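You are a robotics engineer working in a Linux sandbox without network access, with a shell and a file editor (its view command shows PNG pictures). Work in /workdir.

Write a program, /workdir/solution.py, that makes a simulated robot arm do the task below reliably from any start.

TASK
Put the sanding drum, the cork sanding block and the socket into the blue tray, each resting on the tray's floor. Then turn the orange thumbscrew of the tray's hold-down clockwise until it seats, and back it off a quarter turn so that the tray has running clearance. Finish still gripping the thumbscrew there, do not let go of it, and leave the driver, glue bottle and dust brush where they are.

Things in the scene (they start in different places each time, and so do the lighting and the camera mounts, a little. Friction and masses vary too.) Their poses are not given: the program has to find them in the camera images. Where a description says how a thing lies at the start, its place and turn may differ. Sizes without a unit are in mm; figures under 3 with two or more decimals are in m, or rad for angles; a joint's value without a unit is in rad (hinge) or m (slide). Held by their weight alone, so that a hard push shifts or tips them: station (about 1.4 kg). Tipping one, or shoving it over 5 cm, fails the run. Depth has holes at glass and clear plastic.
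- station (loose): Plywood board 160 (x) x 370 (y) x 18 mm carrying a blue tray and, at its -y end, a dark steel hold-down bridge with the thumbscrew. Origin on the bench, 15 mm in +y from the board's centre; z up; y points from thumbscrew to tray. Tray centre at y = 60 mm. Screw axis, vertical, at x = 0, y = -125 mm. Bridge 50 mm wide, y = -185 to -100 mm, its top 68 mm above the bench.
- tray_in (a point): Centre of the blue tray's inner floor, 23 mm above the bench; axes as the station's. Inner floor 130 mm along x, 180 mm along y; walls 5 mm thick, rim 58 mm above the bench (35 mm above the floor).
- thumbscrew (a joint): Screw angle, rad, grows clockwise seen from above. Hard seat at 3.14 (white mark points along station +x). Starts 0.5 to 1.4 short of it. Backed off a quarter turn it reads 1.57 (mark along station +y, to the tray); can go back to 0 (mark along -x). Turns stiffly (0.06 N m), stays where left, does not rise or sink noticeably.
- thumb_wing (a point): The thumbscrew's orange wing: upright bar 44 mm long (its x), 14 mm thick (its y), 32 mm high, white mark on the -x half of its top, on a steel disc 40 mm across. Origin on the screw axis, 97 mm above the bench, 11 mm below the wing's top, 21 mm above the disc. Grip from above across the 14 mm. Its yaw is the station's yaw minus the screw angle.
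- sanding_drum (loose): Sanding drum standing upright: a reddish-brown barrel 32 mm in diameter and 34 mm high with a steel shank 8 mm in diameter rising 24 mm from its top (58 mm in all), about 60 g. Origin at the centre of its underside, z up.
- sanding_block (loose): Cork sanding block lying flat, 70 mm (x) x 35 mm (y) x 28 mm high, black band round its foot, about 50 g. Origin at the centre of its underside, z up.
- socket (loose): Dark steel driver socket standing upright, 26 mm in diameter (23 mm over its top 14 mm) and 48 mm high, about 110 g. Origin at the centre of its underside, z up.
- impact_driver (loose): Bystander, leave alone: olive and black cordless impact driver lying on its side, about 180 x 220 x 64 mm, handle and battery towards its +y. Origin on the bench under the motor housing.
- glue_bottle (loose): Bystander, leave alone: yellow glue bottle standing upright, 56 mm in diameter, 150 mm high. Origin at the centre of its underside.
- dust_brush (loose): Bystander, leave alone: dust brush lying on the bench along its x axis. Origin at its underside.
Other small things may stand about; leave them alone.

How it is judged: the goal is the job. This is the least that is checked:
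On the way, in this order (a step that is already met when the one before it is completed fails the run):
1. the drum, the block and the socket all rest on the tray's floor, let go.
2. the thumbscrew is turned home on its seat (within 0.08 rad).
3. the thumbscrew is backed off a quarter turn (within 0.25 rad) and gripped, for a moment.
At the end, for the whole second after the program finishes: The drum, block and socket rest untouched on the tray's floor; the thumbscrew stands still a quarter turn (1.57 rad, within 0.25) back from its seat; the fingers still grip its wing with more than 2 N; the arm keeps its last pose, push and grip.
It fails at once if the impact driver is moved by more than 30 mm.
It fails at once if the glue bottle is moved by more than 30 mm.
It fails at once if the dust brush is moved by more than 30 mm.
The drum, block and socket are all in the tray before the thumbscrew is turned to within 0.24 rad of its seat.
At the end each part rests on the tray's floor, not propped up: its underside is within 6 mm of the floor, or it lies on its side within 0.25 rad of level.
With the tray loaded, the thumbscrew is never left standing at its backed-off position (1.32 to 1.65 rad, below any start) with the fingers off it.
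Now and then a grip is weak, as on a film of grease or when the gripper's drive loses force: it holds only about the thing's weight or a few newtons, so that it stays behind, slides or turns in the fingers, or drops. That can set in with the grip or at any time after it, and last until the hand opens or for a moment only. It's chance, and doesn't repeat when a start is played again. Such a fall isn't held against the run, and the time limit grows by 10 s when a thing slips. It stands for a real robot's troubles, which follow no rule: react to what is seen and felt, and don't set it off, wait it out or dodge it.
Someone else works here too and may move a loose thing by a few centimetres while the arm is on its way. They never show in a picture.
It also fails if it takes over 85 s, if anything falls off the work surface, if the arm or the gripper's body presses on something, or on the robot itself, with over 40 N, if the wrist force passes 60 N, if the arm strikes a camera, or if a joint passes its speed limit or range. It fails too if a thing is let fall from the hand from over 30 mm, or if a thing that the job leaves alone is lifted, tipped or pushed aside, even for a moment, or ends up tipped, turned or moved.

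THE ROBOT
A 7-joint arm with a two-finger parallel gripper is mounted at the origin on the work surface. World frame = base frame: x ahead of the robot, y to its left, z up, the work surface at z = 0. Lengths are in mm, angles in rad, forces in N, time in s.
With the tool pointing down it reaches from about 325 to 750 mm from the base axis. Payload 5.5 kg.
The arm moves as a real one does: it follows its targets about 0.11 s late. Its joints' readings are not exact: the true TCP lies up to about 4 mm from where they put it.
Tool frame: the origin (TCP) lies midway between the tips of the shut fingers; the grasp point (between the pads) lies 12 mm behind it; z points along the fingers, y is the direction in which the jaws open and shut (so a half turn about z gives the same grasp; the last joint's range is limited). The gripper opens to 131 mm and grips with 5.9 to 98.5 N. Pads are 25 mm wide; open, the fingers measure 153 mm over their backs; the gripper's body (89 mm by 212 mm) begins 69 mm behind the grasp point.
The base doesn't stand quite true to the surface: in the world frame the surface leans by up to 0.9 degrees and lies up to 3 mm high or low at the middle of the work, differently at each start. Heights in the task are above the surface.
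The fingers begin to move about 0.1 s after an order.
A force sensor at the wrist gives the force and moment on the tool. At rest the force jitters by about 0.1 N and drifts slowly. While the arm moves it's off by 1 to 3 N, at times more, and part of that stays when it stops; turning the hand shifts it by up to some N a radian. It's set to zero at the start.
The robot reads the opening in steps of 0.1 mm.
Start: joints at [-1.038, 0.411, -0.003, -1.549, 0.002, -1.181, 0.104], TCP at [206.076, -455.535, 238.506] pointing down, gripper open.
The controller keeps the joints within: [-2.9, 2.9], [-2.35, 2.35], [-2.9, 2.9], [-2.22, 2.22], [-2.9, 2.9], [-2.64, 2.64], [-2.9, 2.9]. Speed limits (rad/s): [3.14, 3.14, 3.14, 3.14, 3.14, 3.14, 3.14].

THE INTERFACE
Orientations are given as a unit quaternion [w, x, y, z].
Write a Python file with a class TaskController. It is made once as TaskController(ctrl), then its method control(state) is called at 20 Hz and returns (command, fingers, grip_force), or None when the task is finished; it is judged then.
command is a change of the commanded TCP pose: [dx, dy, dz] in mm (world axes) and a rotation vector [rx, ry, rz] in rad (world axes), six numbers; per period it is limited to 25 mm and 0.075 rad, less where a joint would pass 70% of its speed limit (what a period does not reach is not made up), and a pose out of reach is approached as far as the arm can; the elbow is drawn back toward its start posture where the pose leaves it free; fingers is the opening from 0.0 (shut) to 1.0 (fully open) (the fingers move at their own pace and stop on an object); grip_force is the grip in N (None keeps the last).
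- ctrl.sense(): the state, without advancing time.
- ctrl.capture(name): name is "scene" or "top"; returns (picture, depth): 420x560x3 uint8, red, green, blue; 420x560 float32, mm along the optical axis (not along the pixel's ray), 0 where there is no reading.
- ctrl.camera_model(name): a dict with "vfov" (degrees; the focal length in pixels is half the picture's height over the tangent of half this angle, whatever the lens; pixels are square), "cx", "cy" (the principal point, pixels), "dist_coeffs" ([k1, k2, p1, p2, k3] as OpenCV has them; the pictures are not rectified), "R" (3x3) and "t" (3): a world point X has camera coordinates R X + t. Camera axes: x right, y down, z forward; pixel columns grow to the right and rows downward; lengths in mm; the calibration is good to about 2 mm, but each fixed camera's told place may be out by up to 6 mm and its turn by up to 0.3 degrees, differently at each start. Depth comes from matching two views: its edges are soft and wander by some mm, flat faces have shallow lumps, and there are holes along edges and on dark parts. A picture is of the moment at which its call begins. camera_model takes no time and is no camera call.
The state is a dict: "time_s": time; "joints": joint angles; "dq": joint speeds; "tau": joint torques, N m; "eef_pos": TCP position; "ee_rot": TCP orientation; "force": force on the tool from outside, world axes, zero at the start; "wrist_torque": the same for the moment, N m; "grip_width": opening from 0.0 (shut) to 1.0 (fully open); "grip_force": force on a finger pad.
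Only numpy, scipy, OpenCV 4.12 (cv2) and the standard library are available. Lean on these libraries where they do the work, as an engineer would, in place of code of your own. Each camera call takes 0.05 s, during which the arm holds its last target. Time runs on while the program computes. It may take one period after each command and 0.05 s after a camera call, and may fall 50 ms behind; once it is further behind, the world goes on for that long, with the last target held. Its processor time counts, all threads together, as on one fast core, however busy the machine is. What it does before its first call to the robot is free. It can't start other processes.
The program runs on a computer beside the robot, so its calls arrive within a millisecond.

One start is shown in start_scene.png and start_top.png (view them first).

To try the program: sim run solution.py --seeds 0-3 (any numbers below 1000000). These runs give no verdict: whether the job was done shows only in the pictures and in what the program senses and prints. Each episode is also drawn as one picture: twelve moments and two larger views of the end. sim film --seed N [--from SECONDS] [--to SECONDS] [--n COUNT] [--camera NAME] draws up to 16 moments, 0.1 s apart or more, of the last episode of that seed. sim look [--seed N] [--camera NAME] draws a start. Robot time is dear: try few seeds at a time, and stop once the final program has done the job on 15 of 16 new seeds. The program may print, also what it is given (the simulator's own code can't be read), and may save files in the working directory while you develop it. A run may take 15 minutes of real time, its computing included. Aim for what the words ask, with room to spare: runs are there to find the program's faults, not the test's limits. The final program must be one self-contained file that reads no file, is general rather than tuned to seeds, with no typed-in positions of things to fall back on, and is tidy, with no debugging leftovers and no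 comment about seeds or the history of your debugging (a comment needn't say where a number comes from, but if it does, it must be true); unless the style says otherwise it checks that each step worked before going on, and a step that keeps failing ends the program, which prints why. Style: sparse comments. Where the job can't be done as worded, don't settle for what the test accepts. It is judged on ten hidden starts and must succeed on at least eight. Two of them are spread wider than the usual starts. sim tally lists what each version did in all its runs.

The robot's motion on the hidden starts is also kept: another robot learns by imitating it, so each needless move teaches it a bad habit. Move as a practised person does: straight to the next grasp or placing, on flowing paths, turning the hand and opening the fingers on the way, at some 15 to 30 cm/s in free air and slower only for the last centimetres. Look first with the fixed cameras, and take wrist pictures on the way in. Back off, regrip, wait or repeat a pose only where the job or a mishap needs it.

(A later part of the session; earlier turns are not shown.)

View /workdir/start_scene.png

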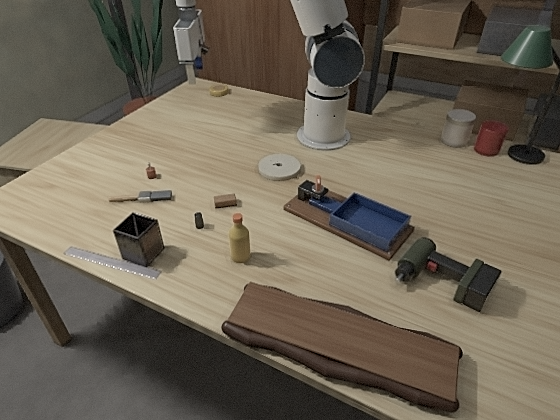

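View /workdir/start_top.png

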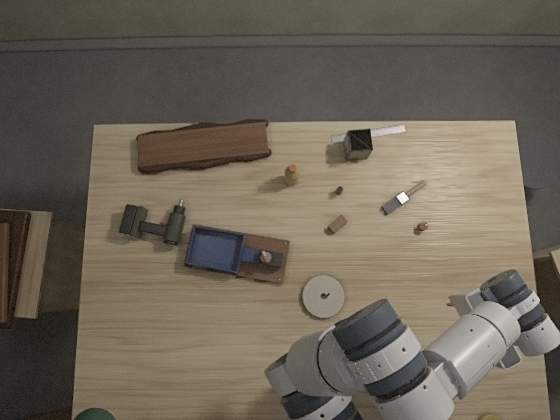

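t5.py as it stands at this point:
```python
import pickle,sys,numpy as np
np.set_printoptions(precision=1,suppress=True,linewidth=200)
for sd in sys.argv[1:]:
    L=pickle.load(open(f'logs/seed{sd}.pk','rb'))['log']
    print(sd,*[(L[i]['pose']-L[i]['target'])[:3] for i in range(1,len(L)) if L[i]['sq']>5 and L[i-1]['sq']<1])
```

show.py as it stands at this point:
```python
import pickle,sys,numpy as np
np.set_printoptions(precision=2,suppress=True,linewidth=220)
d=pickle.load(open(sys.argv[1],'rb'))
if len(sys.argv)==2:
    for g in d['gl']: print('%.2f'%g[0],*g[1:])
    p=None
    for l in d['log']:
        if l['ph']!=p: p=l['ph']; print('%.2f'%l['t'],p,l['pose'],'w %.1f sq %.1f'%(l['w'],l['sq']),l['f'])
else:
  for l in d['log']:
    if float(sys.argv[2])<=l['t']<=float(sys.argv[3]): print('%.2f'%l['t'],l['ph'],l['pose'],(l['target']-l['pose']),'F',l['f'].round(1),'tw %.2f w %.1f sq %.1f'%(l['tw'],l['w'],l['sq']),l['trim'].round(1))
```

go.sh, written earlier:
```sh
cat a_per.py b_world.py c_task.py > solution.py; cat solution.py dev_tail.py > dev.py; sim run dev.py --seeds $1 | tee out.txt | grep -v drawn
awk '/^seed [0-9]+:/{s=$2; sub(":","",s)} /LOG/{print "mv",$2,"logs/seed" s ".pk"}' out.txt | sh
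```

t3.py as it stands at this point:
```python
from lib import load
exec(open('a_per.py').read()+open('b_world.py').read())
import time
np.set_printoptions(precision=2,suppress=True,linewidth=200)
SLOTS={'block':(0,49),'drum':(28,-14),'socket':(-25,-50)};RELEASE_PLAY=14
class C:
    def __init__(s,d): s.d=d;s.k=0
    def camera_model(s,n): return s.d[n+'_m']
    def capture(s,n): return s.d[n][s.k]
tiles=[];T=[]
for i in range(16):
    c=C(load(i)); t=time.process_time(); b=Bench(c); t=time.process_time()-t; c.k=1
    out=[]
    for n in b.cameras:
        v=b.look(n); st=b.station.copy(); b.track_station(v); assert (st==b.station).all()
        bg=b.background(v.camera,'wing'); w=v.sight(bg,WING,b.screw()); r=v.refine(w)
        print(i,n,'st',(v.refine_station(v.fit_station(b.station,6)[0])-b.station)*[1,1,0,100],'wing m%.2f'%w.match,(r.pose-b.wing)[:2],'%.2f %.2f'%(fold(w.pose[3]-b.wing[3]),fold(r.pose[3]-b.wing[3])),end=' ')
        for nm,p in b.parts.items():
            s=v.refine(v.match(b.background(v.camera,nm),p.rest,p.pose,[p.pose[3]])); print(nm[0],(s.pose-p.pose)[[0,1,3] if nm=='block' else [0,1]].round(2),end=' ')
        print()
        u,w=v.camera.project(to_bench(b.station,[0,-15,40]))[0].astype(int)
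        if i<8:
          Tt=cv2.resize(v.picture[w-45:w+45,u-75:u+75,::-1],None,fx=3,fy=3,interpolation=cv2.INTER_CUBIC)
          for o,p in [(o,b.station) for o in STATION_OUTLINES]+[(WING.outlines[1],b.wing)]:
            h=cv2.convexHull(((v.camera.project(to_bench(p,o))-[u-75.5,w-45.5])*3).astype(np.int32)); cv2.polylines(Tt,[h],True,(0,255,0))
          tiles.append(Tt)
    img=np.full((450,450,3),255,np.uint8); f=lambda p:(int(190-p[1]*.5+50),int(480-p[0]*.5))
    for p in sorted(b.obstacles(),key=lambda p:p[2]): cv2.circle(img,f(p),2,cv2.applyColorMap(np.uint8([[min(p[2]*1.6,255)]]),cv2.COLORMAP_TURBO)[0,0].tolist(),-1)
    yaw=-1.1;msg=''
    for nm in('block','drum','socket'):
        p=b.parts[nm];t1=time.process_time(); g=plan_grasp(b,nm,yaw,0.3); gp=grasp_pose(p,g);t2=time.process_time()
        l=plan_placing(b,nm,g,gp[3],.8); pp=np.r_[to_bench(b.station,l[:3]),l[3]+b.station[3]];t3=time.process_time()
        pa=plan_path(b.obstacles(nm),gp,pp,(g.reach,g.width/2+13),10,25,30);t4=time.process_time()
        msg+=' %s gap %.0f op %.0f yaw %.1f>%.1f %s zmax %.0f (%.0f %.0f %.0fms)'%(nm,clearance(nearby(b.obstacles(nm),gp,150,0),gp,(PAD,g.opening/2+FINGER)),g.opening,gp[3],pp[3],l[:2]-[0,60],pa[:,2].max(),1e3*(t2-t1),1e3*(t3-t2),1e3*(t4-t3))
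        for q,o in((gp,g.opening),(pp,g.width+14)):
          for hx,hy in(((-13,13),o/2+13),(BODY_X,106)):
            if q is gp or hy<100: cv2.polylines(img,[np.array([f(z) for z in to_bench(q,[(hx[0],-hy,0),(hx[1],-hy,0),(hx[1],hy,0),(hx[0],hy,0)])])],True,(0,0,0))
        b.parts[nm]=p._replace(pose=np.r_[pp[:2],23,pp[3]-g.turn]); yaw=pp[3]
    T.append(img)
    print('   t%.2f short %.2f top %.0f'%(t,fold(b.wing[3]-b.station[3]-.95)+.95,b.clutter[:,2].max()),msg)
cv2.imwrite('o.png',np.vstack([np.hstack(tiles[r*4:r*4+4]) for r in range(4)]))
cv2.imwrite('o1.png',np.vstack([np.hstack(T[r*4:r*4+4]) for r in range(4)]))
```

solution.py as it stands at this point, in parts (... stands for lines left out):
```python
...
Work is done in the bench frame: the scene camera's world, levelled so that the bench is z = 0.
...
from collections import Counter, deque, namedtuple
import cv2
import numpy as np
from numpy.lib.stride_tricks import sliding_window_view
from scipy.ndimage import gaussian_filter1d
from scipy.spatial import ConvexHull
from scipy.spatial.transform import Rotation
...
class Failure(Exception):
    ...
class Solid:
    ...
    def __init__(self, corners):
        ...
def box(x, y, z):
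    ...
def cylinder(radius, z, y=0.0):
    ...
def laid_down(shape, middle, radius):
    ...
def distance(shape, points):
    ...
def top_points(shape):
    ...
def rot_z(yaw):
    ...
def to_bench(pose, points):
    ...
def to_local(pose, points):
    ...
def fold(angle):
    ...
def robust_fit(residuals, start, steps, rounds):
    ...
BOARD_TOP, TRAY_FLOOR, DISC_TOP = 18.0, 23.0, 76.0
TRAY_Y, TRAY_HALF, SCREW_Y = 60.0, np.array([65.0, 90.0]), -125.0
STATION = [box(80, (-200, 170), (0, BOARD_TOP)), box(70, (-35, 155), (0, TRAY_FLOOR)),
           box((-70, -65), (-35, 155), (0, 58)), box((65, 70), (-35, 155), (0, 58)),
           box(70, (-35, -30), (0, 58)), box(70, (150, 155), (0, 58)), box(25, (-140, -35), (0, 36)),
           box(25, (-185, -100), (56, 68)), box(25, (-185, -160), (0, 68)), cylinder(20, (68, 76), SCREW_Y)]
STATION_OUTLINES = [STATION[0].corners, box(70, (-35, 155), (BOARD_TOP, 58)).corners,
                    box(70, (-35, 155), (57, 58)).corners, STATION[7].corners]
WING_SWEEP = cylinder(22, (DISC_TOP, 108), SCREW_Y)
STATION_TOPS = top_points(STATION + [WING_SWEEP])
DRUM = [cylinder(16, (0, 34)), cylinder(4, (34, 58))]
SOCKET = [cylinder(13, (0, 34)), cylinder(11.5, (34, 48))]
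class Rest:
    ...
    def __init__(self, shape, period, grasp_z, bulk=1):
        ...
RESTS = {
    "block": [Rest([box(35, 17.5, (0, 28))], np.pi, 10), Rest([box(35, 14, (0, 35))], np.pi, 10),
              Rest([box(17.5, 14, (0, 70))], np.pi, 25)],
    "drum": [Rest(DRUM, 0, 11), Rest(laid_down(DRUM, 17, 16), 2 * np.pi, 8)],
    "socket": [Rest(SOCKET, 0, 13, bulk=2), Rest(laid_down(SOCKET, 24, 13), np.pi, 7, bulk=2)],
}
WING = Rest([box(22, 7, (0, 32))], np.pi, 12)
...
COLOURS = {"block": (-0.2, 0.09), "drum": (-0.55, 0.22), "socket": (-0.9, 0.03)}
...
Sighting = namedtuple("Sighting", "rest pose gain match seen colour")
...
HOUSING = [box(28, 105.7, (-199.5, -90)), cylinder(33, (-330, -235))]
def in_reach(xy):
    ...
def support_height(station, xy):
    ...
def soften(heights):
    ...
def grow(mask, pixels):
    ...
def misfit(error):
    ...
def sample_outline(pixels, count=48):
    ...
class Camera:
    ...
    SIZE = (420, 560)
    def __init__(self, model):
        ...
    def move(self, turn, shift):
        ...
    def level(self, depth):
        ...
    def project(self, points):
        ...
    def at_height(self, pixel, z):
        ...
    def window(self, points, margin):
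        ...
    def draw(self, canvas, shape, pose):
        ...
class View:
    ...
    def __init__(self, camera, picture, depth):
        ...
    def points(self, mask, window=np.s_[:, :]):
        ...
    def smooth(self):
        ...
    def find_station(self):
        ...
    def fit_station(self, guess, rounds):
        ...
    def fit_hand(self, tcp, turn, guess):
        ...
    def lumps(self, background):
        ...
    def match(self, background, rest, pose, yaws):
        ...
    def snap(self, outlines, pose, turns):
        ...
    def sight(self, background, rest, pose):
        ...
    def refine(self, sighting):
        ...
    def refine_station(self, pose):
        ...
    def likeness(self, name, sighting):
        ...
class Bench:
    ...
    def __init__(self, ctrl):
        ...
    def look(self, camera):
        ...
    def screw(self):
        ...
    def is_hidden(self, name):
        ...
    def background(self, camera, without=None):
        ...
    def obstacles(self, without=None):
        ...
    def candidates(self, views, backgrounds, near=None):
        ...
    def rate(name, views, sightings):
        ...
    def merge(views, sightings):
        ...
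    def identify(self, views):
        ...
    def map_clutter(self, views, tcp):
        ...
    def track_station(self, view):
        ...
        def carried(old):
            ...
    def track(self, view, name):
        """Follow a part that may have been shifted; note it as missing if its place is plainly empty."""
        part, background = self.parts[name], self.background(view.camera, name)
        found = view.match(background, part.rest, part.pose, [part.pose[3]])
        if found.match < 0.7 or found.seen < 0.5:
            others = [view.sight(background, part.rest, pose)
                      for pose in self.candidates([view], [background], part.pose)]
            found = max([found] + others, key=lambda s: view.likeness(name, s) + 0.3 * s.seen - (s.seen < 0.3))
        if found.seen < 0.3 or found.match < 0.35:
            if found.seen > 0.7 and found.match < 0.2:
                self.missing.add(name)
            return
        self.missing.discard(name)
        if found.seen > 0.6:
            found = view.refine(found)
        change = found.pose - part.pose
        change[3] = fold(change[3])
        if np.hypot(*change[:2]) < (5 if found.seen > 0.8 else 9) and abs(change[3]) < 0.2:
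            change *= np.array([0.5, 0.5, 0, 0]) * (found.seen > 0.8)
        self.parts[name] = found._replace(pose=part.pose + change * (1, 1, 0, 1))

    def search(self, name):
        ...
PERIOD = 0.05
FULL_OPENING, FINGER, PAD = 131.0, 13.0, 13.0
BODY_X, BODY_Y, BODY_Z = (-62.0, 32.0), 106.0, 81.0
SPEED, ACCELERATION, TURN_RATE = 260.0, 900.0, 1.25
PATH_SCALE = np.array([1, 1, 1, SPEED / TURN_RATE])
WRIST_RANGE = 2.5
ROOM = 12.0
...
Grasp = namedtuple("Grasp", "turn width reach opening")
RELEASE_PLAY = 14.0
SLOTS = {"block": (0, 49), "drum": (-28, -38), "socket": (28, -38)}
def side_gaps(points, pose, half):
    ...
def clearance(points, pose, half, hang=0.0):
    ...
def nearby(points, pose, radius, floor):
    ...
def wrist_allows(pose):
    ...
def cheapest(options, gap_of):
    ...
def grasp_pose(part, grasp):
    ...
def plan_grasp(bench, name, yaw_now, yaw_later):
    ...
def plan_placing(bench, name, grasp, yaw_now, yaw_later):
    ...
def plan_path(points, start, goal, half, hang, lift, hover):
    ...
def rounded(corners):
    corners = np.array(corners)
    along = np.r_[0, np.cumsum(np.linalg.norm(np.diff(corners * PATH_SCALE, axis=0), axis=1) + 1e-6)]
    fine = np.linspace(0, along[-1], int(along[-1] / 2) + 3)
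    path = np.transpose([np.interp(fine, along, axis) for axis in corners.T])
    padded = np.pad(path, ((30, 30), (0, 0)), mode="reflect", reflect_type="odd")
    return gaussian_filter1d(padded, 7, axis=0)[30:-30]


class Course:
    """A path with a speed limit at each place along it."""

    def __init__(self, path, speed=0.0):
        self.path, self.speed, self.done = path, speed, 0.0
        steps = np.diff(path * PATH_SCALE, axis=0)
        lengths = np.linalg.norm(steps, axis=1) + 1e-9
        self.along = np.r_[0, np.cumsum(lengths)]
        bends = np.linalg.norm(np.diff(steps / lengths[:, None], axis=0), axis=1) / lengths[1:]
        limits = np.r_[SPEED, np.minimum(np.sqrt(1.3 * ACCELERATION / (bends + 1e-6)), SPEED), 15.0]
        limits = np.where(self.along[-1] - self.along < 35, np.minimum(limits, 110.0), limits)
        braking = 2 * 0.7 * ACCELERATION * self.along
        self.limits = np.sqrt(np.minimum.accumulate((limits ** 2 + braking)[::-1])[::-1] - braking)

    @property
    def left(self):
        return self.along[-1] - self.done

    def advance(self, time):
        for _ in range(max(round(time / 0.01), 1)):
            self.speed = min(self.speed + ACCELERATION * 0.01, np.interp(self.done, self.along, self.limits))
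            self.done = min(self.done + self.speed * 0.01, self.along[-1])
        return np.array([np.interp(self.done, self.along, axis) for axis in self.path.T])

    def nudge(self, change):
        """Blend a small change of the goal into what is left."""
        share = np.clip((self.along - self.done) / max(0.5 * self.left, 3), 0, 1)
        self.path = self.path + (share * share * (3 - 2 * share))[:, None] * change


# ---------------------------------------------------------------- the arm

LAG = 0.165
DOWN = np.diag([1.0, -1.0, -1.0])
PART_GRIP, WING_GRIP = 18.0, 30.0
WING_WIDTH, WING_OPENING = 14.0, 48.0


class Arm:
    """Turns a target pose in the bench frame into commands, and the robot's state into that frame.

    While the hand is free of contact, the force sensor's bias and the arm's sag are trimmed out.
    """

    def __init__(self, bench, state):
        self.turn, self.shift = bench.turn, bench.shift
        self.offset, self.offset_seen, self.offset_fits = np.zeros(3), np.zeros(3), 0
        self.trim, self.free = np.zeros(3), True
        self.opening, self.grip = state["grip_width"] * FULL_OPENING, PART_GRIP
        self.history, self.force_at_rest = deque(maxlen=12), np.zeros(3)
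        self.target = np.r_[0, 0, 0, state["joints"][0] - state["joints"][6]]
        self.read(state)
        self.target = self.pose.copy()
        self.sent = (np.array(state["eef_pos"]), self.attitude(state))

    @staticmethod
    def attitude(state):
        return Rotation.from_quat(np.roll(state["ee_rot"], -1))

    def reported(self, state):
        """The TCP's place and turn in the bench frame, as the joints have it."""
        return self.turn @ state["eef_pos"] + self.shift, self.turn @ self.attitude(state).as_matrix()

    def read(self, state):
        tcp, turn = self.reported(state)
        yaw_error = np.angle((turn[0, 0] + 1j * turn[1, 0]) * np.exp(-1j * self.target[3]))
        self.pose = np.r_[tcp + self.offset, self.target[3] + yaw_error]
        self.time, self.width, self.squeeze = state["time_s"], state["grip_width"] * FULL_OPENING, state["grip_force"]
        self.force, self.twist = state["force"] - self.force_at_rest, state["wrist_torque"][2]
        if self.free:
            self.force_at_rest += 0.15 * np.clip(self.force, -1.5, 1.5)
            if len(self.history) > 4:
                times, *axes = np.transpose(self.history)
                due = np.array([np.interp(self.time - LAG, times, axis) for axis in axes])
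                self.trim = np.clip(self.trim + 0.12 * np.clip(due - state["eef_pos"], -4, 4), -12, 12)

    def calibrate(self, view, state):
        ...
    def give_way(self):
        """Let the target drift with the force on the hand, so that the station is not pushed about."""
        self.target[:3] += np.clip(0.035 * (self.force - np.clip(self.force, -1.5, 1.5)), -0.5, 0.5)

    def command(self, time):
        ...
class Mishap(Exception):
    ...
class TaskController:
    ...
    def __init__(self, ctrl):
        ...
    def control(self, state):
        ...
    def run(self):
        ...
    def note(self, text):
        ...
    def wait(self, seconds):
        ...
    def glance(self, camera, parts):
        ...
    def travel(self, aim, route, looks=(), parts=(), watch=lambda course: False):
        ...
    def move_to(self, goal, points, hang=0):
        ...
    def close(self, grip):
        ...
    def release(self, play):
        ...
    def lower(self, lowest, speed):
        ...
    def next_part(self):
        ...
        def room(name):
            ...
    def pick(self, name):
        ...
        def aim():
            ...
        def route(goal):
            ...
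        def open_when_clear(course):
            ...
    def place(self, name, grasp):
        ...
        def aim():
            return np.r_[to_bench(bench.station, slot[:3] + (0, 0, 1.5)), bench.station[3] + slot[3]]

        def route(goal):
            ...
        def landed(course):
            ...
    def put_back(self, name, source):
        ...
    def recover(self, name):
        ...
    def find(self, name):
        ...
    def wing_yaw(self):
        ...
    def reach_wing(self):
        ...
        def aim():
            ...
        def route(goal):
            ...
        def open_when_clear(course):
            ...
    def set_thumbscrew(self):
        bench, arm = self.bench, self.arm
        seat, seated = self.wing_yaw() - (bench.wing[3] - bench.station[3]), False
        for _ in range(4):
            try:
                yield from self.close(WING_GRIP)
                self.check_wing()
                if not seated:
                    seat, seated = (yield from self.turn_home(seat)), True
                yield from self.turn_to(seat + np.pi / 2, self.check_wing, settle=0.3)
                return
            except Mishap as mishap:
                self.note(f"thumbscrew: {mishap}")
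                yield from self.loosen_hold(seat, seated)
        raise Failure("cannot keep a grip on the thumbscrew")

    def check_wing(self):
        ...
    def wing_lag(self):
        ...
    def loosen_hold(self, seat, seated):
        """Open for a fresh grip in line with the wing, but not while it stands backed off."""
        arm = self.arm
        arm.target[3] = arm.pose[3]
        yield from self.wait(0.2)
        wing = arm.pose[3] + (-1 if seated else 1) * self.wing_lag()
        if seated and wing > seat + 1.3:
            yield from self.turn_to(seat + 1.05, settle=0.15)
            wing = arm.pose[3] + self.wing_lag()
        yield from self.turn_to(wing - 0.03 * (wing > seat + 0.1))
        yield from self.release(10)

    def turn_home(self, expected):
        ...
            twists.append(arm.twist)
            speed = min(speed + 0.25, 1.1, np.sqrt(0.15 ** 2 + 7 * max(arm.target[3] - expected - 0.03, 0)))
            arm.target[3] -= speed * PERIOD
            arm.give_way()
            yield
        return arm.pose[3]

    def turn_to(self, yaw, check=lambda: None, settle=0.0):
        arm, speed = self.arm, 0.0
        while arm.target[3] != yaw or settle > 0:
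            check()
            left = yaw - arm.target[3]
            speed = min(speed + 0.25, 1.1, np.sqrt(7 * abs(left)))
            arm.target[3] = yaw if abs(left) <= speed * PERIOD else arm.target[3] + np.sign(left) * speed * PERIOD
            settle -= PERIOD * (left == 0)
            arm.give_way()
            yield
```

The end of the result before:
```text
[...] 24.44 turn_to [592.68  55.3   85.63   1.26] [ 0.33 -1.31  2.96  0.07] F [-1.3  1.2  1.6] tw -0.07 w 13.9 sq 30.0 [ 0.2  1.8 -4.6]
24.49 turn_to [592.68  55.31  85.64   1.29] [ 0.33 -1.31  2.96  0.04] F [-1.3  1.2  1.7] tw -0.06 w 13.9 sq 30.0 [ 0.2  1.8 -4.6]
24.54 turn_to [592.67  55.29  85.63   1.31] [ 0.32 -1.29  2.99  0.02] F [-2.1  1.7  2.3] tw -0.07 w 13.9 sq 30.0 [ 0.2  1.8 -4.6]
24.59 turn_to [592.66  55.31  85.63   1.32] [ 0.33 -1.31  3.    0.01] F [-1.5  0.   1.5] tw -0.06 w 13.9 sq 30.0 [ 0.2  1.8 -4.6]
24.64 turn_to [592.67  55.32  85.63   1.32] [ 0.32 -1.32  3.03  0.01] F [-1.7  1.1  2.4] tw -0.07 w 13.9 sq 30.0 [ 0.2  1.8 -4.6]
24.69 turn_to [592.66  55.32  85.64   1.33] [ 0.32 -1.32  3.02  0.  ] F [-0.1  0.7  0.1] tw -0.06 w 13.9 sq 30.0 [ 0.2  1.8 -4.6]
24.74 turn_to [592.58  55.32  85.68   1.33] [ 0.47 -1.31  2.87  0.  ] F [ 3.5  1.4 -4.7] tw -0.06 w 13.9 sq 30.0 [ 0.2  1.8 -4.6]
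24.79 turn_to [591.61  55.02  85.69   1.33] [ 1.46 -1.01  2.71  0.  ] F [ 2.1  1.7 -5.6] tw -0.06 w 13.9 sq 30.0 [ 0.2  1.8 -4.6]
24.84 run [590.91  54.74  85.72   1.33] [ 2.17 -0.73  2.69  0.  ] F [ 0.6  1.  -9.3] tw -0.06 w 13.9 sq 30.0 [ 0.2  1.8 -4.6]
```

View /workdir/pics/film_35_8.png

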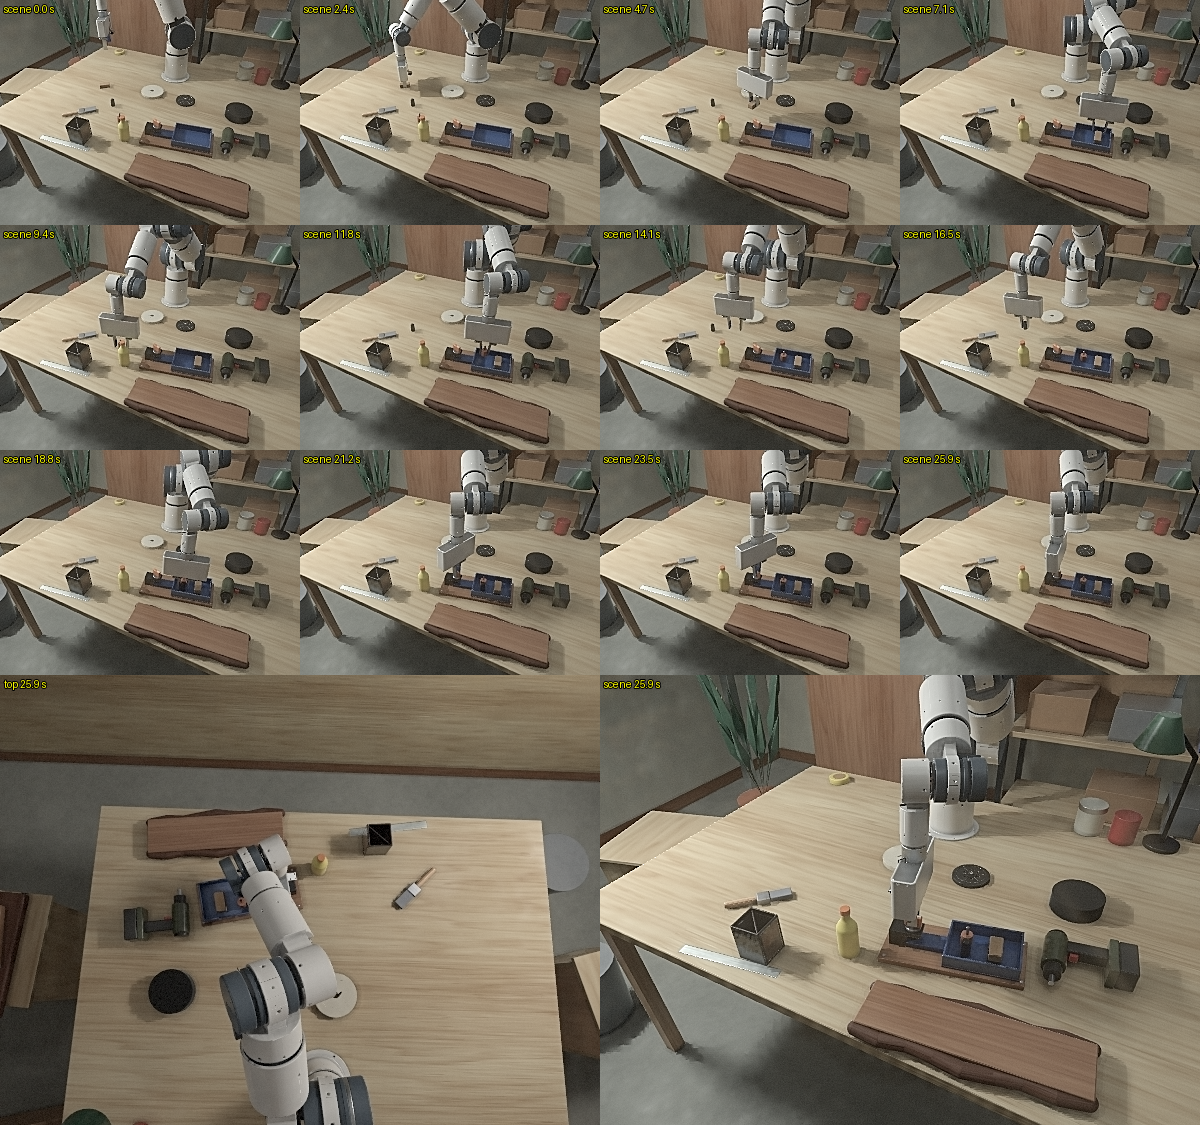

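```bash
cd /workdir; python3 - <<'E'
import pickle,numpy as np
np.set_printoptions(precision=3,suppress=True,linewidth=200)
for sd,k in((9,1),(12,1),(10,3)):
    L=pickle.load(open(f'logs/seed{sd}.pk','rb'))['log']
    i=[i for i in range(1,len(L)) if L[i]['sq']>5 and L[i-1]['sq']<1][k]
    for l in L[i-13:i+3]: print(l['ph'][:6],(l['pose']-L[i]['target'])[:3].round(1),l['trim'].round(1),l['st']['dq'],round(l['w']))
    print()
E
```

```text
travel [ 5.3  0.3 47.7] [-2.6  1.9 -4.2] [-0.072  0.38   0.008 -0.123  0.048  0.451 -0.115] 64
travel [ 3.2  0.2 39.1] [-3.   1.9 -4.4] [-0.014  0.305 -0.005 -0.1    0.049  0.355 -0.078] 64
travel [ 2.8  0.6 32.2] [-3.3  1.9 -4.6] [ 0.015  0.28  -0.001 -0.069  0.045  0.347 -0.061] 64
travel [ 2.6  0.7 25.9] [-3.6  1.8 -4.6] [-0.009  0.259 -0.017 -0.063  0.046  0.324 -0.056] 64
travel [ 2.2  0.3 20.1] [-3.9  1.7 -4.6] [-0.001  0.245 -0.018 -0.049  0.043  0.306 -0.055] 64
travel [ 2.2  0.2 14.6] [-4.1  1.7 -4.6] [ 0.007  0.243 -0.008 -0.045  0.046  0.298 -0.053] 64
travel [1.7 0.3 8.9] [-4.3  1.7 -4.6] [-0.003  0.246 -0.012 -0.051  0.046  0.259 -0.047] 64
close/ [-0.1  0.6  3.6] [-4.3  1.6 -4.5] [-0.002  0.21  -0.014 -0.048  0.046  0.17  -0.047] 64
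close/ [-2.1  1.1 -0.2] [-4.1  1.5 -4.2] [ 0.003  0.127 -0.021 -0.029  0.041  0.089 -0.041] 64
close/ [-3.4  1.1 -2.2] [-3.7  1.3 -4. ] [-0.001  0.057 -0.029 -0.003  0.035  0.032 -0.04 ] 64
close [-3.9  0.7 -2.7] [-3.2  1.3 -3.6] [ 0.003  0.018 -0.029  0.008  0.032  0.009 -0.032] 59
close [-4.4  0.3 -2.8] [-2.7  1.2 -3.3] [ 0.002  0.008 -0.027 -0.004  0.03  -0.003 -0.026] 49
close [-4.9  0.  -2.9] [-2.2  1.2 -3. ] [ 0.005  0.009 -0.027  0.004  0.03   0.001 -0.024] 39
close [-5.1 -0.1 -2.9] [-1.8  1.2 -2.6] [ 0.027  0.008 -0.025  0.016  0.022 -0.006 -0.02 ] 32
travel [-4.8  0.1 -2.9] [-1.3  1.2 -2.3] [ 0.028  0.016 -0.017  0.05   0.026 -0.046 -0.018] 32
travel [-4.1  0.3 -2.6] [-0.8  1.2 -2. ] [ 0.029  0.008 -0.021  0.058  0.026 -0.059 -0.016] 32

travel [ 1.3  0.8 49.7] [-4.5  2.4 -9.1] [-0.075  0.28   0.019 -0.07   0.025  0.399 -0.131] 64
travel [ 1.4  0.  41.4] [-4.6  2.5 -9.2] [-0.043  0.338  0.008 -0.088  0.035  0.376 -0.08 ] 64
travel [-0.3  0.1 33.4] [-4.6  2.5 -9.1] [-0.01   0.268 -0.009 -0.064  0.026  0.293 -0.051] 64
travel [-0.2  0.2 27.1] [-4.6  2.5 -8.9] [ 0.013  0.244  0.012 -0.035  0.028  0.296 -0.039] 64
travel [ 0.1  0.7 20.9] [-4.6  2.4 -8.6] [-0.     0.248  0.003 -0.044  0.03   0.28  -0.031] 64
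travel [-0.5  0.7 14.7] [-4.5  2.3 -8.3] [-0.011  0.249 -0.007 -0.043  0.03   0.256 -0.028] 64
travel [-1.5  1.1  8.6] [-4.3  2.2 -7.9] [-0.002  0.242  0.01  -0.034  0.027  0.228 -0.029] 64
close/ [-2.4  1.8  3. ] [-4.1  2.  -7.4] [-0.005  0.204  0.004 -0.023  0.029  0.168 -0.024] 64
close/ [-3.4  2.1 -1.1] [-3.7  1.7 -6.9] [-0.015  0.134 -0.004 -0.005  0.021  0.088 -0.024] 64
close/ [-4.   2.3 -3.2] [-3.2  1.4 -6.5] [-0.001  0.053 -0.     0.004  0.018  0.018 -0.021] 64
close [-4.3  2.6 -3.7] [-2.7  1.1 -6. ] [ 0.004  0.002 -0.01   0.     0.017 -0.    -0.013] 59
close [-4.3  2.3 -3.5] [-2.2  0.9 -5.6] [ 0.    -0.009 -0.026  0.005  0.012 -0.001 -0.014] 49
close [-4.6  1.5 -3.3] [-1.7  0.7 -5.2] [-0.009  0.005 -0.026  0.022  0.018 -0.014 -0.019] 39
close [-4.3  0.9 -2.9] [-1.3  0.6 -4.8] [ 0.005  0.001 -0.017  0.052  0.011 -0.045 -0.01 ] 32
travel [-3.5  0.4 -2.2] [-0.9  0.5 -4.5] [ 0.001 -0.001 -0.01   0.061  0.012 -0.054 -0.009] 32
travel [-2.7 -0.2 -1.7] [-0.5  0.6 -4.3] [-0.003  0.006 -0.013  0.056  0.011 -0.051 -0.007] 32

travel [ 2.7  3.6 42.9] [-1.1  4.2 -7.2] [-0.098  0.033 -0.002 -0.212 -0.008  0.193 -0.462] 48
travel [ 2.5  2.4 40.3] [-1.3  4.1 -7.7] [ 0.004  0.018 -0.003 -0.137 -0.028  0.307 -0.332] 48
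travel [ 3.9  4.6 36.6] [-1.7  3.7 -8.2] [ 0.037  0.158  0.007 -0.119 -0.002  0.339 -0.194] 48
travel [ 3.4  4.9 30.3] [-2.1  3.2 -8.5] [ 0.03   0.197 -0.106 -0.128 -0.004  0.293 -0.113] 48
travel [ 3.   3.2 24.1] [-2.5  2.8 -8.9] [ 0.064  0.197 -0.137 -0.103 -0.003  0.299 -0.072] 48
travel [ 2.6  2.3 17.9] [-2.8  2.5 -9.1] [ 0.086  0.209 -0.131 -0.103  0.005  0.306 -0.062] 48
travel [ 2.2  1.6 11.7] [-3.   2.4 -9.2] [ 0.086  0.21  -0.142 -0.089  0.001  0.282 -0.052] 48
close/ [1.4 0.3 6. ] [-3.2  2.3 -9.3] [ 0.084  0.195 -0.137 -0.072  0.001  0.207 -0.051] 48
close/ [ 0.2 -1.1  1.4] [-3.2  2.4 -9.2] [ 0.075  0.133 -0.119 -0.036  0.004  0.119 -0.054] 48
close/ [-0.6 -1.8 -1.1] [-3.1  2.7 -9. ] [ 0.07   0.071 -0.102  0.003  0.068  0.059 -0.051] 48
close [-1.2 -1.8 -2.2] [-3.   2.9 -8.8] [ 0.07   0.031 -0.088  0.004  0.07   0.025 -0.047] 43
close [-2.2 -1.8 -2.7] [-2.7  3.1 -8.4] [ 0.066  0.017 -0.08  -0.002  0.064 -0.001 -0.045] 33
close [-3.1 -1.9 -3.1] [-2.4  3.3 -8.1] [ 0.061  0.02  -0.075  0.006  0.058 -0.004 -0.042] 23
close [-3.3 -1.9 -3.2] [-2.4  3.3 -8.1] [ 0.036  0.023 -0.052  0.039  0.064 -0.032  0.011] 14
turn_h [-3.3 -1.8 -3.2] [-2.4  3.3 -8.1] [ 0.056  0.026 -0.074  0.041  0.051 -0.005 -0.051] 14
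turn_h [-2.8 -1.6 -3.2] [-2.4  3.3 -8.1] [ 0.052  0.036 -0.07   0.065  0.057 -0.007  0.002] 14
```

```bash
cd /workdir; python3 - <<'E'
import pickle,numpy as np
np.set_printoptions(precision=1,suppress=True,linewidth=200)
for sd in range(2,14):
    d=pickle.load(open(f'logs/seed{sd}.pk','rb'));L=d['log']
    s0=L[0]['st']['eef_pos']-[206.076,-455.535,238.506]
    I=[i for i in range(1,len(L)) if L[i]['sq']>5 and L[i-1]['sq']<1]
    print(sd,s0,*[(L[i-2]['target']-L[i-2]['pose'])[:3]+L[i-5]['trim']-s0 for i in I], np.mean([l['trim'] for l in L[40:350]],0)-s0)
E
```

```text
2 [ 1.1  0.5 -0.3] [ 0.1  1.1 -0.5] [-0.2  0.2  0. ] [ 0.5 -0.5 -0.1] [ 0.2 -0.1  0.2] [-0.4 -0.6 -1.5]
3 [ 0.8  1.2 -3.6] [-0.2  0.5 -0.1] [-0.6 -0.3  0.1] [ 0.4  0.2 -0.6] [0.7 0.1 0.4] [-0.3  0.  -1.5]
4 [-1.2  4.2 -5.8] [-0.3  1.2 -0.6] [ 0.7 -0.9  0.5] [-1.7 -2.6  0.5] [ 1.2 -0.2  0.7] [-0.4 -0.7 -1.3]
5 [-0.7  3.5 -2.4] [-0.3  0.2 -0.3] [-1.3 -2.6  0.6] [-1.  -0.4 -0.1] [-0.1  0.1  0. ] [-0.6 -0.4 -1.8]
6 [-0.8  3.4 -2.4] [-0.   0.7 -0.3] [-1.7  0.5 -0.9] [ 0.3  0.7 -0.5] [0.7 0.1 0.3] [ 0.  -0.7 -1. ]
7 [-0.6  3.5 -2.4] [-1.1 -1.8  0.3] [-0.9  0.4 -0.2] [1.  0.4 0.4] [-0.6 -0.6 -2.1]
8 [ 0.6  1.2 -3.6] [-0.2  1.1 -0.3] [-1.4 -0.9  0.1] [-0.9 -2.7  0.8] [ 1.7 -0.1  1.1] [-0.5 -0.5 -2.1]
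9 [ 0.9  0.4 -0.2] [-0.4  0.3 -0.3] [-0.6  0.7 -1.2] [-1.8 -1.9  0.2] [ 2.1 -0.1  1.1] [-0.4  0.  -1.1]
10 [-1.2  4.2 -5.8] [-0.6  0.6 -0.3] [-0.3 -1.6  0.4] [ 0.6 -0.2  0.2] [ 0.1  0.  -0.7] [-0.2 -0.8 -1.3]
11 [ 1.   0.5 -0.3] [-0.3  0.2  0. ] [-0.6  0.3 -0.1] [-2.3 -1.6 -0.2] [-0.4  0.1 -1. ] [-0.6 -1.  -1.8]
12 [ 0.7  1.2 -3.7] [-0.6  0.3 -0.3] [ 0.  -1.7  0.2] [-0.7 -1.8  0.3] [1.2 0.6 0.6] [-0.6 -0.3 -1.4]
13 [-0.8  3.4 -2.4] [-2.1  1.1 -1.3] [ 1.  -0.4  0.4] [-0.6 -1.2  0.5] [2.4 0.6 1.2] [-0.1 -1.3 -1.5]
```

```bash
cd /workdir; python3 - <<'E'
s=open('c_task.py').read()
s=s.replace("LAG = 0.165","START_TCP = np.array([206.076, -455.535, 238.506])\nLAG = 0.165")
s=s.replace('''        self.sent = (np.array(state["eef_pos"]), self.attitude(state))

    @staticmethod
    def attitude(state):
        return Rotation.from_quat(np.roll(state["ee_rot"], -1))
''','''        # Commands add to the stated start pose, from which the first reading sags by a few mm.
        sagged = np.linalg.norm(state["eef_pos"] - START_TCP) < 15
        self.sent = (START_TCP if sagged else state["eef_pos"], Rotation.from_matrix(rot_z(self.pose[3]) @ DOWN))
''').replace('''        return self.turn @ state["eef_pos"] + self.shift, self.turn @ self.attitude(state).as_matrix()''','''        attitude = Rotation.from_quat(np.roll(state["ee_rot"], -1)).as_matrix()
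        return self.turn @ state["eef_pos"] + self.shift, self.turn @ attitude''')
s=s.replace('''                due = np.array([np.interp(self.time - LAG, times, axis) for axis in axes])
                self.trim = np.clip(self.trim + 0.12 * np.clip(due - state["eef_pos"], -4, 4), -12, 12)
''','''                error = [np.interp(self.time - LAG, times, axis) for axis in axes] - state["eef_pos"]
                self.trim = np.clip(self.trim + 0.008 * error + 0.1 * beyond(error, 6), -30, 30)
''').replace("np.clip(0.035 * (self.force - np.clip(self.force, -1.5, 1.5)), -0.5, 0.5)","np.clip(0.035 * beyond(self.force, 1.5), -0.5, 0.5)")
s=s.replace("class Arm:",'''def beyond(value, band):
    return value - np.clip(value, -band, band)


class Arm:''').replace("the arm's sag are trimmed out","lasting tracking errors are trimmed out")
s=s.replace("(0, 0, 1.5))","(0, 0, 2))")
s=s.replace('''self.check_wing, settle=0.3)
''','''self.check_wing)
                yield from self.settle()
''').replace('''            yield from self.turn_to(seat + 1.05, settle=0.15)
''','''            yield from self.turn_to(seat + 1.05)
            yield from self.wait(0.2)
''').replace("check=lambda: None, settle=0.0)","check=lambda: None)").replace(" or settle > 0:",":").replace("            settle -= PERIOD * (left == 0)\n","")
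s+='''
    def settle(self):
        """Hold the wing until the arm has stopped and no longer pushes or pulls on it."""
        for tick in range(24):
            self.check_wing()
            if tick >= 9 and np.linalg.norm(self.arm.force) < 4:
                return
            self.arm.give_way()
            yield
'''
open('c_task.py','w').write(s)
s=open('b_world.py').read()
s=s.replace("np.array([0.5, 0.5, 0, 0])","np.array([0.3, 0.3, 0, 0])")
open('b_world.py','w').write(s)
E
cat > inject.py <<'E'

_Dev=TaskController
class TaskController(_Dev):
    def __init__(s,c):
        super().__init__(c); r=np.random.default_rng(); s.n=0; s.t0=None; s.was=False
        s.when={1:r.uniform(.05,2.7),3:r.uniform(.05,2.7)} if r.random()<.5 else {2:r.uniform(.05,2.7),4:r.uniform(.05,2.7)}
        s.weak=r.uniform(0,3.4); s.tw=None; s.state=0; s.drop=None
    def control(s,st):
        r=super().control(st)
        if r is None: return r
        c,f,g=r; a=s.arm; t=a.time
        hold=a.opening==0 and a.grip==PART_GRIP and a.squeeze>1 and s.drop is None
        if hold and s.t0 is None: s.n+=1; s.t0=t
        if a.opening>0: s.t0=None; s.drop=None
        if hold and s.n in s.when and t-s.t0>s.when[s.n]: s.drop=t; s.w=a.width; del s.when[s.n]; print('%.1f INJECT drop'%t,a.pose.round(0),round(a.width))
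        if s.drop and t-s.drop<.24: f=(s.w+4)/131
        if a.grip==WING_GRIP:
            s.tw=s.tw or t
            if s.state==0 and t-s.tw>s.weak: s.state=1; print('%.1f INJECT weak, short %.2f'%(t,a.pose[3]-s.bench.station[3]))
            if s.state==1:
                if f>0: s.state=2; print('%.1f opened at short %.2f'%(t,a.pose[3]-s.bench.station[3]))
                else: g=5.9
        return c,f,g
E
sed 's/cat solution.py dev_tail.py >/cat solution.py dev_tail.py inject.py >/' go.sh > goi.sh; sh goi.sh 20-23; python3 t5.py 20 21 22 23
```

```text
seed 20: ran (30.92 s, 0.72 s of it while the program computed)
  peaks (forces smoothed over 0.04 s; joint_speed as a share of its limit): {'wrist_N': 16.73, 'joint_speed': 0.31}; upsets: ['sanding_drum was moved 26 mm at 7.8 s']
  printed:
    4.5 INJECT drop [ 412. -149.  100.    1.] 35
    5.2 s: block: it slipped in the fingers
    16.1 INJECT drop [533.  87. 138.   2.] 32
    16.9 s: drum: it slipped in the fingers
    26.4 INJECT weak, short 0.02
    26.5 s: thumbscrew: poor grip, 5.9 N at 14.0 mm
    26.7 opened at short 0.01
    Done: tray loaded, thumbscrew seated, backed off a quarter turn and held.
    LOG logs/1799215330_32696.pk
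seed 21: ran (33.94 s, 0.64 s of it while the program computed)
  peaks (forces smoothed over 0.04 s; joint_speed as a share of its limit): {'wrist_N': 16.79, 'joint_speed': 0.44}
  printed:
    3.8 INJECT drop [551. -54.  15.  -1.] 35
    4.5 s: block: it slipped in the fingers
    16.8 INJECT drop [496. 157. 149.  -0.] 32
    17.6 s: drum: it slipped in the fingers
    27.8 INJECT weak, short 1.16
    27.8 s: thumbscrew: poor grip, 5.9 N at 14.0 mm
    28.2 opened at short 1.10
    Done: tray loaded, thumbscrew seated, backed off a quarter turn and held.
    LOG logs/1799215330_32695.pk
seed 22: ran (21.83 s, 0.53 s of it while the program computed)
  peaks (forces smoothed over 0.04 s; joint_speed as a share of its limit): {'wrist_N': 9.38, 'joint_speed': 0.24}
  printed:
    4.5 INJECT drop [527.  85. 146.  -1.] 35
    5.3 s: block: it slipped in the fingers
    18.4 INJECT drop [595. 107. 152.  -0.] 25
    19.2 s: socket: it slipped in the fingers
    Stopped: no room for the fingers around the block
    LOG logs/1799215322_32698.pk
seed 23: ran (29.52 s, 0.42 s of it while the program computed)
  peaks (forces smoothed over 0.04 s; joint_speed as a share of its limit): {'wrist_N': 26.54, 'joint_speed': 0.44}; upsets: ['sanding_drum was moved 27 mm at 1.2 s']
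  printed:
    13.4 INJECT drop [501. 194. 146.  -2.] 32
    14.1 s: drum: it slipped in the fingers
    24.4 INJECT weak, short 0.01
    24.4 s: thumbscrew: poor grip, 5.9 N at 14.1 mm
    24.7 opened at short 0.00
    Done: tray loaded, thumbscrew seated, backed off a quarter turn and held.
    LOG logs/1799215327_32697.pk
4 run
20 [ 1.  -0.8  1. ] [-1.1 -0.3  0.2] [ 1.1  2.1 -0.7] [-0.1  0.6 -1.2] [-0.8  0.4 -1.1] [-0.   1.  -0.8]
21 [-0.8 -1.1 -0.5] [-0.6 -0.1 -0.8] [ 1.1  1.5 -1.4] [ 0.4  1.1 -1.9] [-2.  -1.4 -1.8] [ 0.6  0.6 -1.2]
22 [-0.9 -0.3 -0.4] [ 0.1  0.8 -0.4] [ 0.1  0.5 -1.4]
23 [-0.8 -0.1 -1. ] [ 0.2  0.6 -1.6] [-0.3 -0.7 -1.6] [-0.8 -1.  -1.2] [ 0.8  0.7 -0.9]
```

```bash
cd /workdir; cat > rec.py <<'E'
import pickle,sys
exec(open('solution.py').read())
np.set_printoptions(precision=2,suppress=True,linewidth=200)
rows=[]
for sd in sys.argv[1:]:
    d=pickle.load(open(f'logs/seed{sd}.pk','rb')); L=d['log']; t=np.array([l['t'] for l in L]); T=[]
    S=d['shots']; idx=[i for i in range(2,len(S)-1) if S[i][0]=='top' and S[i+1][0]=='scene' and S[i+1][1]['time_s']-S[i][1]['time_s']<.2]
    idx=[i for i in idx if i+2 not in idx or i==len(S)-4]
    for i in idx[-3:]:
        l=L[min(np.searchsorted(t,S[i][1]['time_s']+.01)+1,len(L)-1)]
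        print(sd,round(l['t'],1),l['ph'],{n:np.r_[to_local(l['station'],p[:3]),p[3]-l['station'][3]] for n,p in l['parts'].items()})
        for j in(i,i+1):
            c=Camera(d['m'][S[j][0]]); u,v=c.project(to_bench(l['station'],[0,-50,30]))[0].astype(int)
            T.append(cv2.resize(S[j][2][0][v-55:v+55,u-80:u+80,::-1],None,fx=2,fy=2,interpolation=cv2.INTER_CUBIC))
    rows.append(np.hstack(T+[0*T[0]]*(6-len(T))))
cv2.imwrite('o.png',np.vstack(rows))
E
python3 rec.py 20 21 22 23; python3 show.py logs/seed22.pk | tail -32 | cut -c1-90
```

View /workdir/o.png

```text
20 6.5 travel {'block': array([ -80.52, -223.57,    0.  ,    1.26]), 'drum': array([ 159.75, -376.25,    0.  ,   -0.01]), 'socket': array([ -78.96, -284.09,    0.  ,   -0.01])}
20 18.2 travel {'block': array([10.11, 93.42, 23.  ,  1.52]), 'drum': array([30.14, 33.92, 23.  ,  1.02]), 'socket': array([ -78.35, -284.69,    0.  ,   -0.01])}
20 29.5 run {'block': array([10.28, 93.38, 23.  ,  1.52]), 'drum': array([31.61, 33.1 , 23.  ,  0.92]), 'socket': array([-13.46,   5.84,  23.  ,  -0.54])}
21 5.7 travel {'block': array([ 140.28, -259.09,    0.  ,    2.3 ]), 'drum': array([ 239.89, -599.44,    0.  ,    0.28]), 'socket': array([ 195.72, -450.55,    0.  ,    0.28])}
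21 18.9 travel {'block': array([ 5.12, 94.72, 23.  ,  3.14]), 'drum': array([-1.97, 58.23, 23.  ,  4.85]), 'socket': array([ 195.79, -450.14,    0.  ,    0.28])}
21 32.5 run {'block': array([ 4.87, 95.57, 23.  ,  3.14]), 'drum': array([-6.65, 49.01, 23.  ,  4.45]), 'socket': array([42.17, 23.95, 23.  ,  0.28])}
22 6.1 travel {'block': array([-71.15, -77.05,  18.  ,   0.93]), 'drum': array([  -5.05, -493.59,    0.  ,   -0.12]), 'socket': array([ -46.51, -564.73,    0.  ,   -0.12])}
22 20.3 run {'block': array([-70.67, -77.48,  18.  ,   0.93]), 'drum': array([-28.54,  21.92,  23.  ,   1.16]), 'socket': array([ 144.24, -185.83,    0.  ,    0.77])}
22 20.3 run {'block': array([-70.67, -77.48,  18.  ,   0.93]), 'drum': array([-28.54,  21.92,  23.  ,   1.16]), 'socket': array([ 144.24, -185.83,    0.  ,    0.77])}
23 15.5 travel {'block': array([  4.82, 100.47,  23.  ,   1.57]), 'drum': array([11.03, 38.86, 23.  ,  2.23]), 'socket': array([ 108.92, -311.52,    0.  ,    0.27])}
23 28.1 run {'block': array([  5.14, 100.5 ,  23.  ,   1.57]), 'drum': array([10.2 , 39.31, 23.  ,  2.28]), 'socket': array([16.61, -4.29, 23.  ,  0.53])}
2.03 scene [ 419. -184.  122.   -1.] [-1.6  8.7  4.4] [0. 0. 0. 0.] {'block': (array([-0.2
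2.48 scene [490. -95.  84.  -1.] [-1.9  7.6  4. ] [0. 0. 0. 0.] {'block': (array([ 0.05, -
7.67 scene [ 601. -134.  105.   -1.] [-2.4  7.3  3.9] [0. 0. 0. 0.] {'block': (array([ 0.5
8.12 scene [ 619. -250.   82.   -1.] [-2.   7.9  4. ] [0. 0. 0. 0.] {'block': (array([-0.0
11.47 scene [556. 173. 141.  -0.] [-1.5  6.6  3.7] [0. 0. 0. 0.] {} 0.011
14.93 scene [ 579. -213.  104.   -0.] [-2.6  7.   4.2] [0. 0. 0. 0.] {'block': (array([-0.
15.32 scene [ 588. -318.   87.   -0.] [-3.2  8.4  4.2] [0. 0. 0. 0.] {'block': (array([-0.
18.68 scene [595. 171. 143.  -0.] [-2.5  6.8  4.3] [0. 0. 0. 0.] {} 0.014
0.38 travel [ 204.92 -456.1   228.69   -1.15] w 131.0 sq 0.0 [-0.17 -0.01  0.04]
3.03 close/wait [505.9  -75.08  13.25  -1.3 ] w 67.0 sq 0.0 [-0.07  0.22 -0.73]
3.18 close [505.12 -76.96   9.42  -1.3 ] w 62.0 sq 0.0 [-0.01 -0.12  0.21]
3.38 travel [504.69 -76.62   9.68  -1.3 ] w 34.8 sq 18.0 [ 0.04  0.14 -0.13]
4.98 put_back/wait [542.9  198.75 133.59  -1.41] w 24.3 sq 0.0 [ 0.79  0.33 -0.04]
5.28 release [546.31 224.94 124.41  -1.42] w 0.4 sq 0.0 [ 0.13 -1.45  0.42]
5.48 find/wait [546.58 227.1  124.23  -1.42] w 11.3 sq 0.0 [-0.03 -0.29  0.37]
5.85 travel [546.56 226.89 123.26  -1.42] w 14.4 sq 0.0 [ 0.07 -0.29 -0.01]
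8.68 close/wait [ 623.78 -268.59   14.04   -1.42] w 64.0 sq 0.0 [ 0.34  1.5  -1.  ]
8.82 close [ 623.8  -268.77   10.72   -1.42] w 58.8 sq 0.0 [ 0.55 -0.1   0.29]
9.03 travel [ 623.48 -269.24   10.59   -1.42] w 31.5 sq 18.0 [ 0.26  0.28 -0.17]
12.28 lower [540.98 241.8   36.9   -0.14] w 31.5 sq 18.0 [ 0.02 -0.35 -1.34]
12.47 release [539.48 241.42  32.71  -0.14] w 31.5 sq 18.0 [-0.95 -0.61  4.79]
12.68 travel [539.47 241.82  32.57  -0.14] w 42.4 sq 0.0 [-0.6  -0.45  0.65]
15.88 close/wait [ 592.66 -341.84   17.07   -0.14] w 58.0 sq 0.0 [-0.23  1.19 -0.05]
16.02 close [ 591.49 -342.19   11.18   -0.14] w 52.9 sq 0.0 [0.09 0.39 0.01]
16.23 travel [ 590.59 -344.24   11.81   -0.15] w 25.4 sq 18.0 [ 0.1  -0.12 -0.58]
18.93 put_back/wait [595.7  227.49 110.89  -0.15] w 14.9 sq 0.0 [-0.14  0.61 -0.72]
19.23 release [596.31 244.56  92.65  -0.15] w 0.4 sq 0.0 [-0.02  0.45  0.21]
19.43 travel [596.35 244.59  91.23  -0.15] w 11.3 sq 0.0 [ 0.09  0.08 -0.21]
19.77 find/wait [596.71 244.22 106.71  -0.15] w 14.4 sq 0.0 [0.01 0.61 0.92]
20.27 run [596.31 244.97 112.87  -0.15] w 14.4 sq 0.0 [ 0.12 -0.21  0.38]
```

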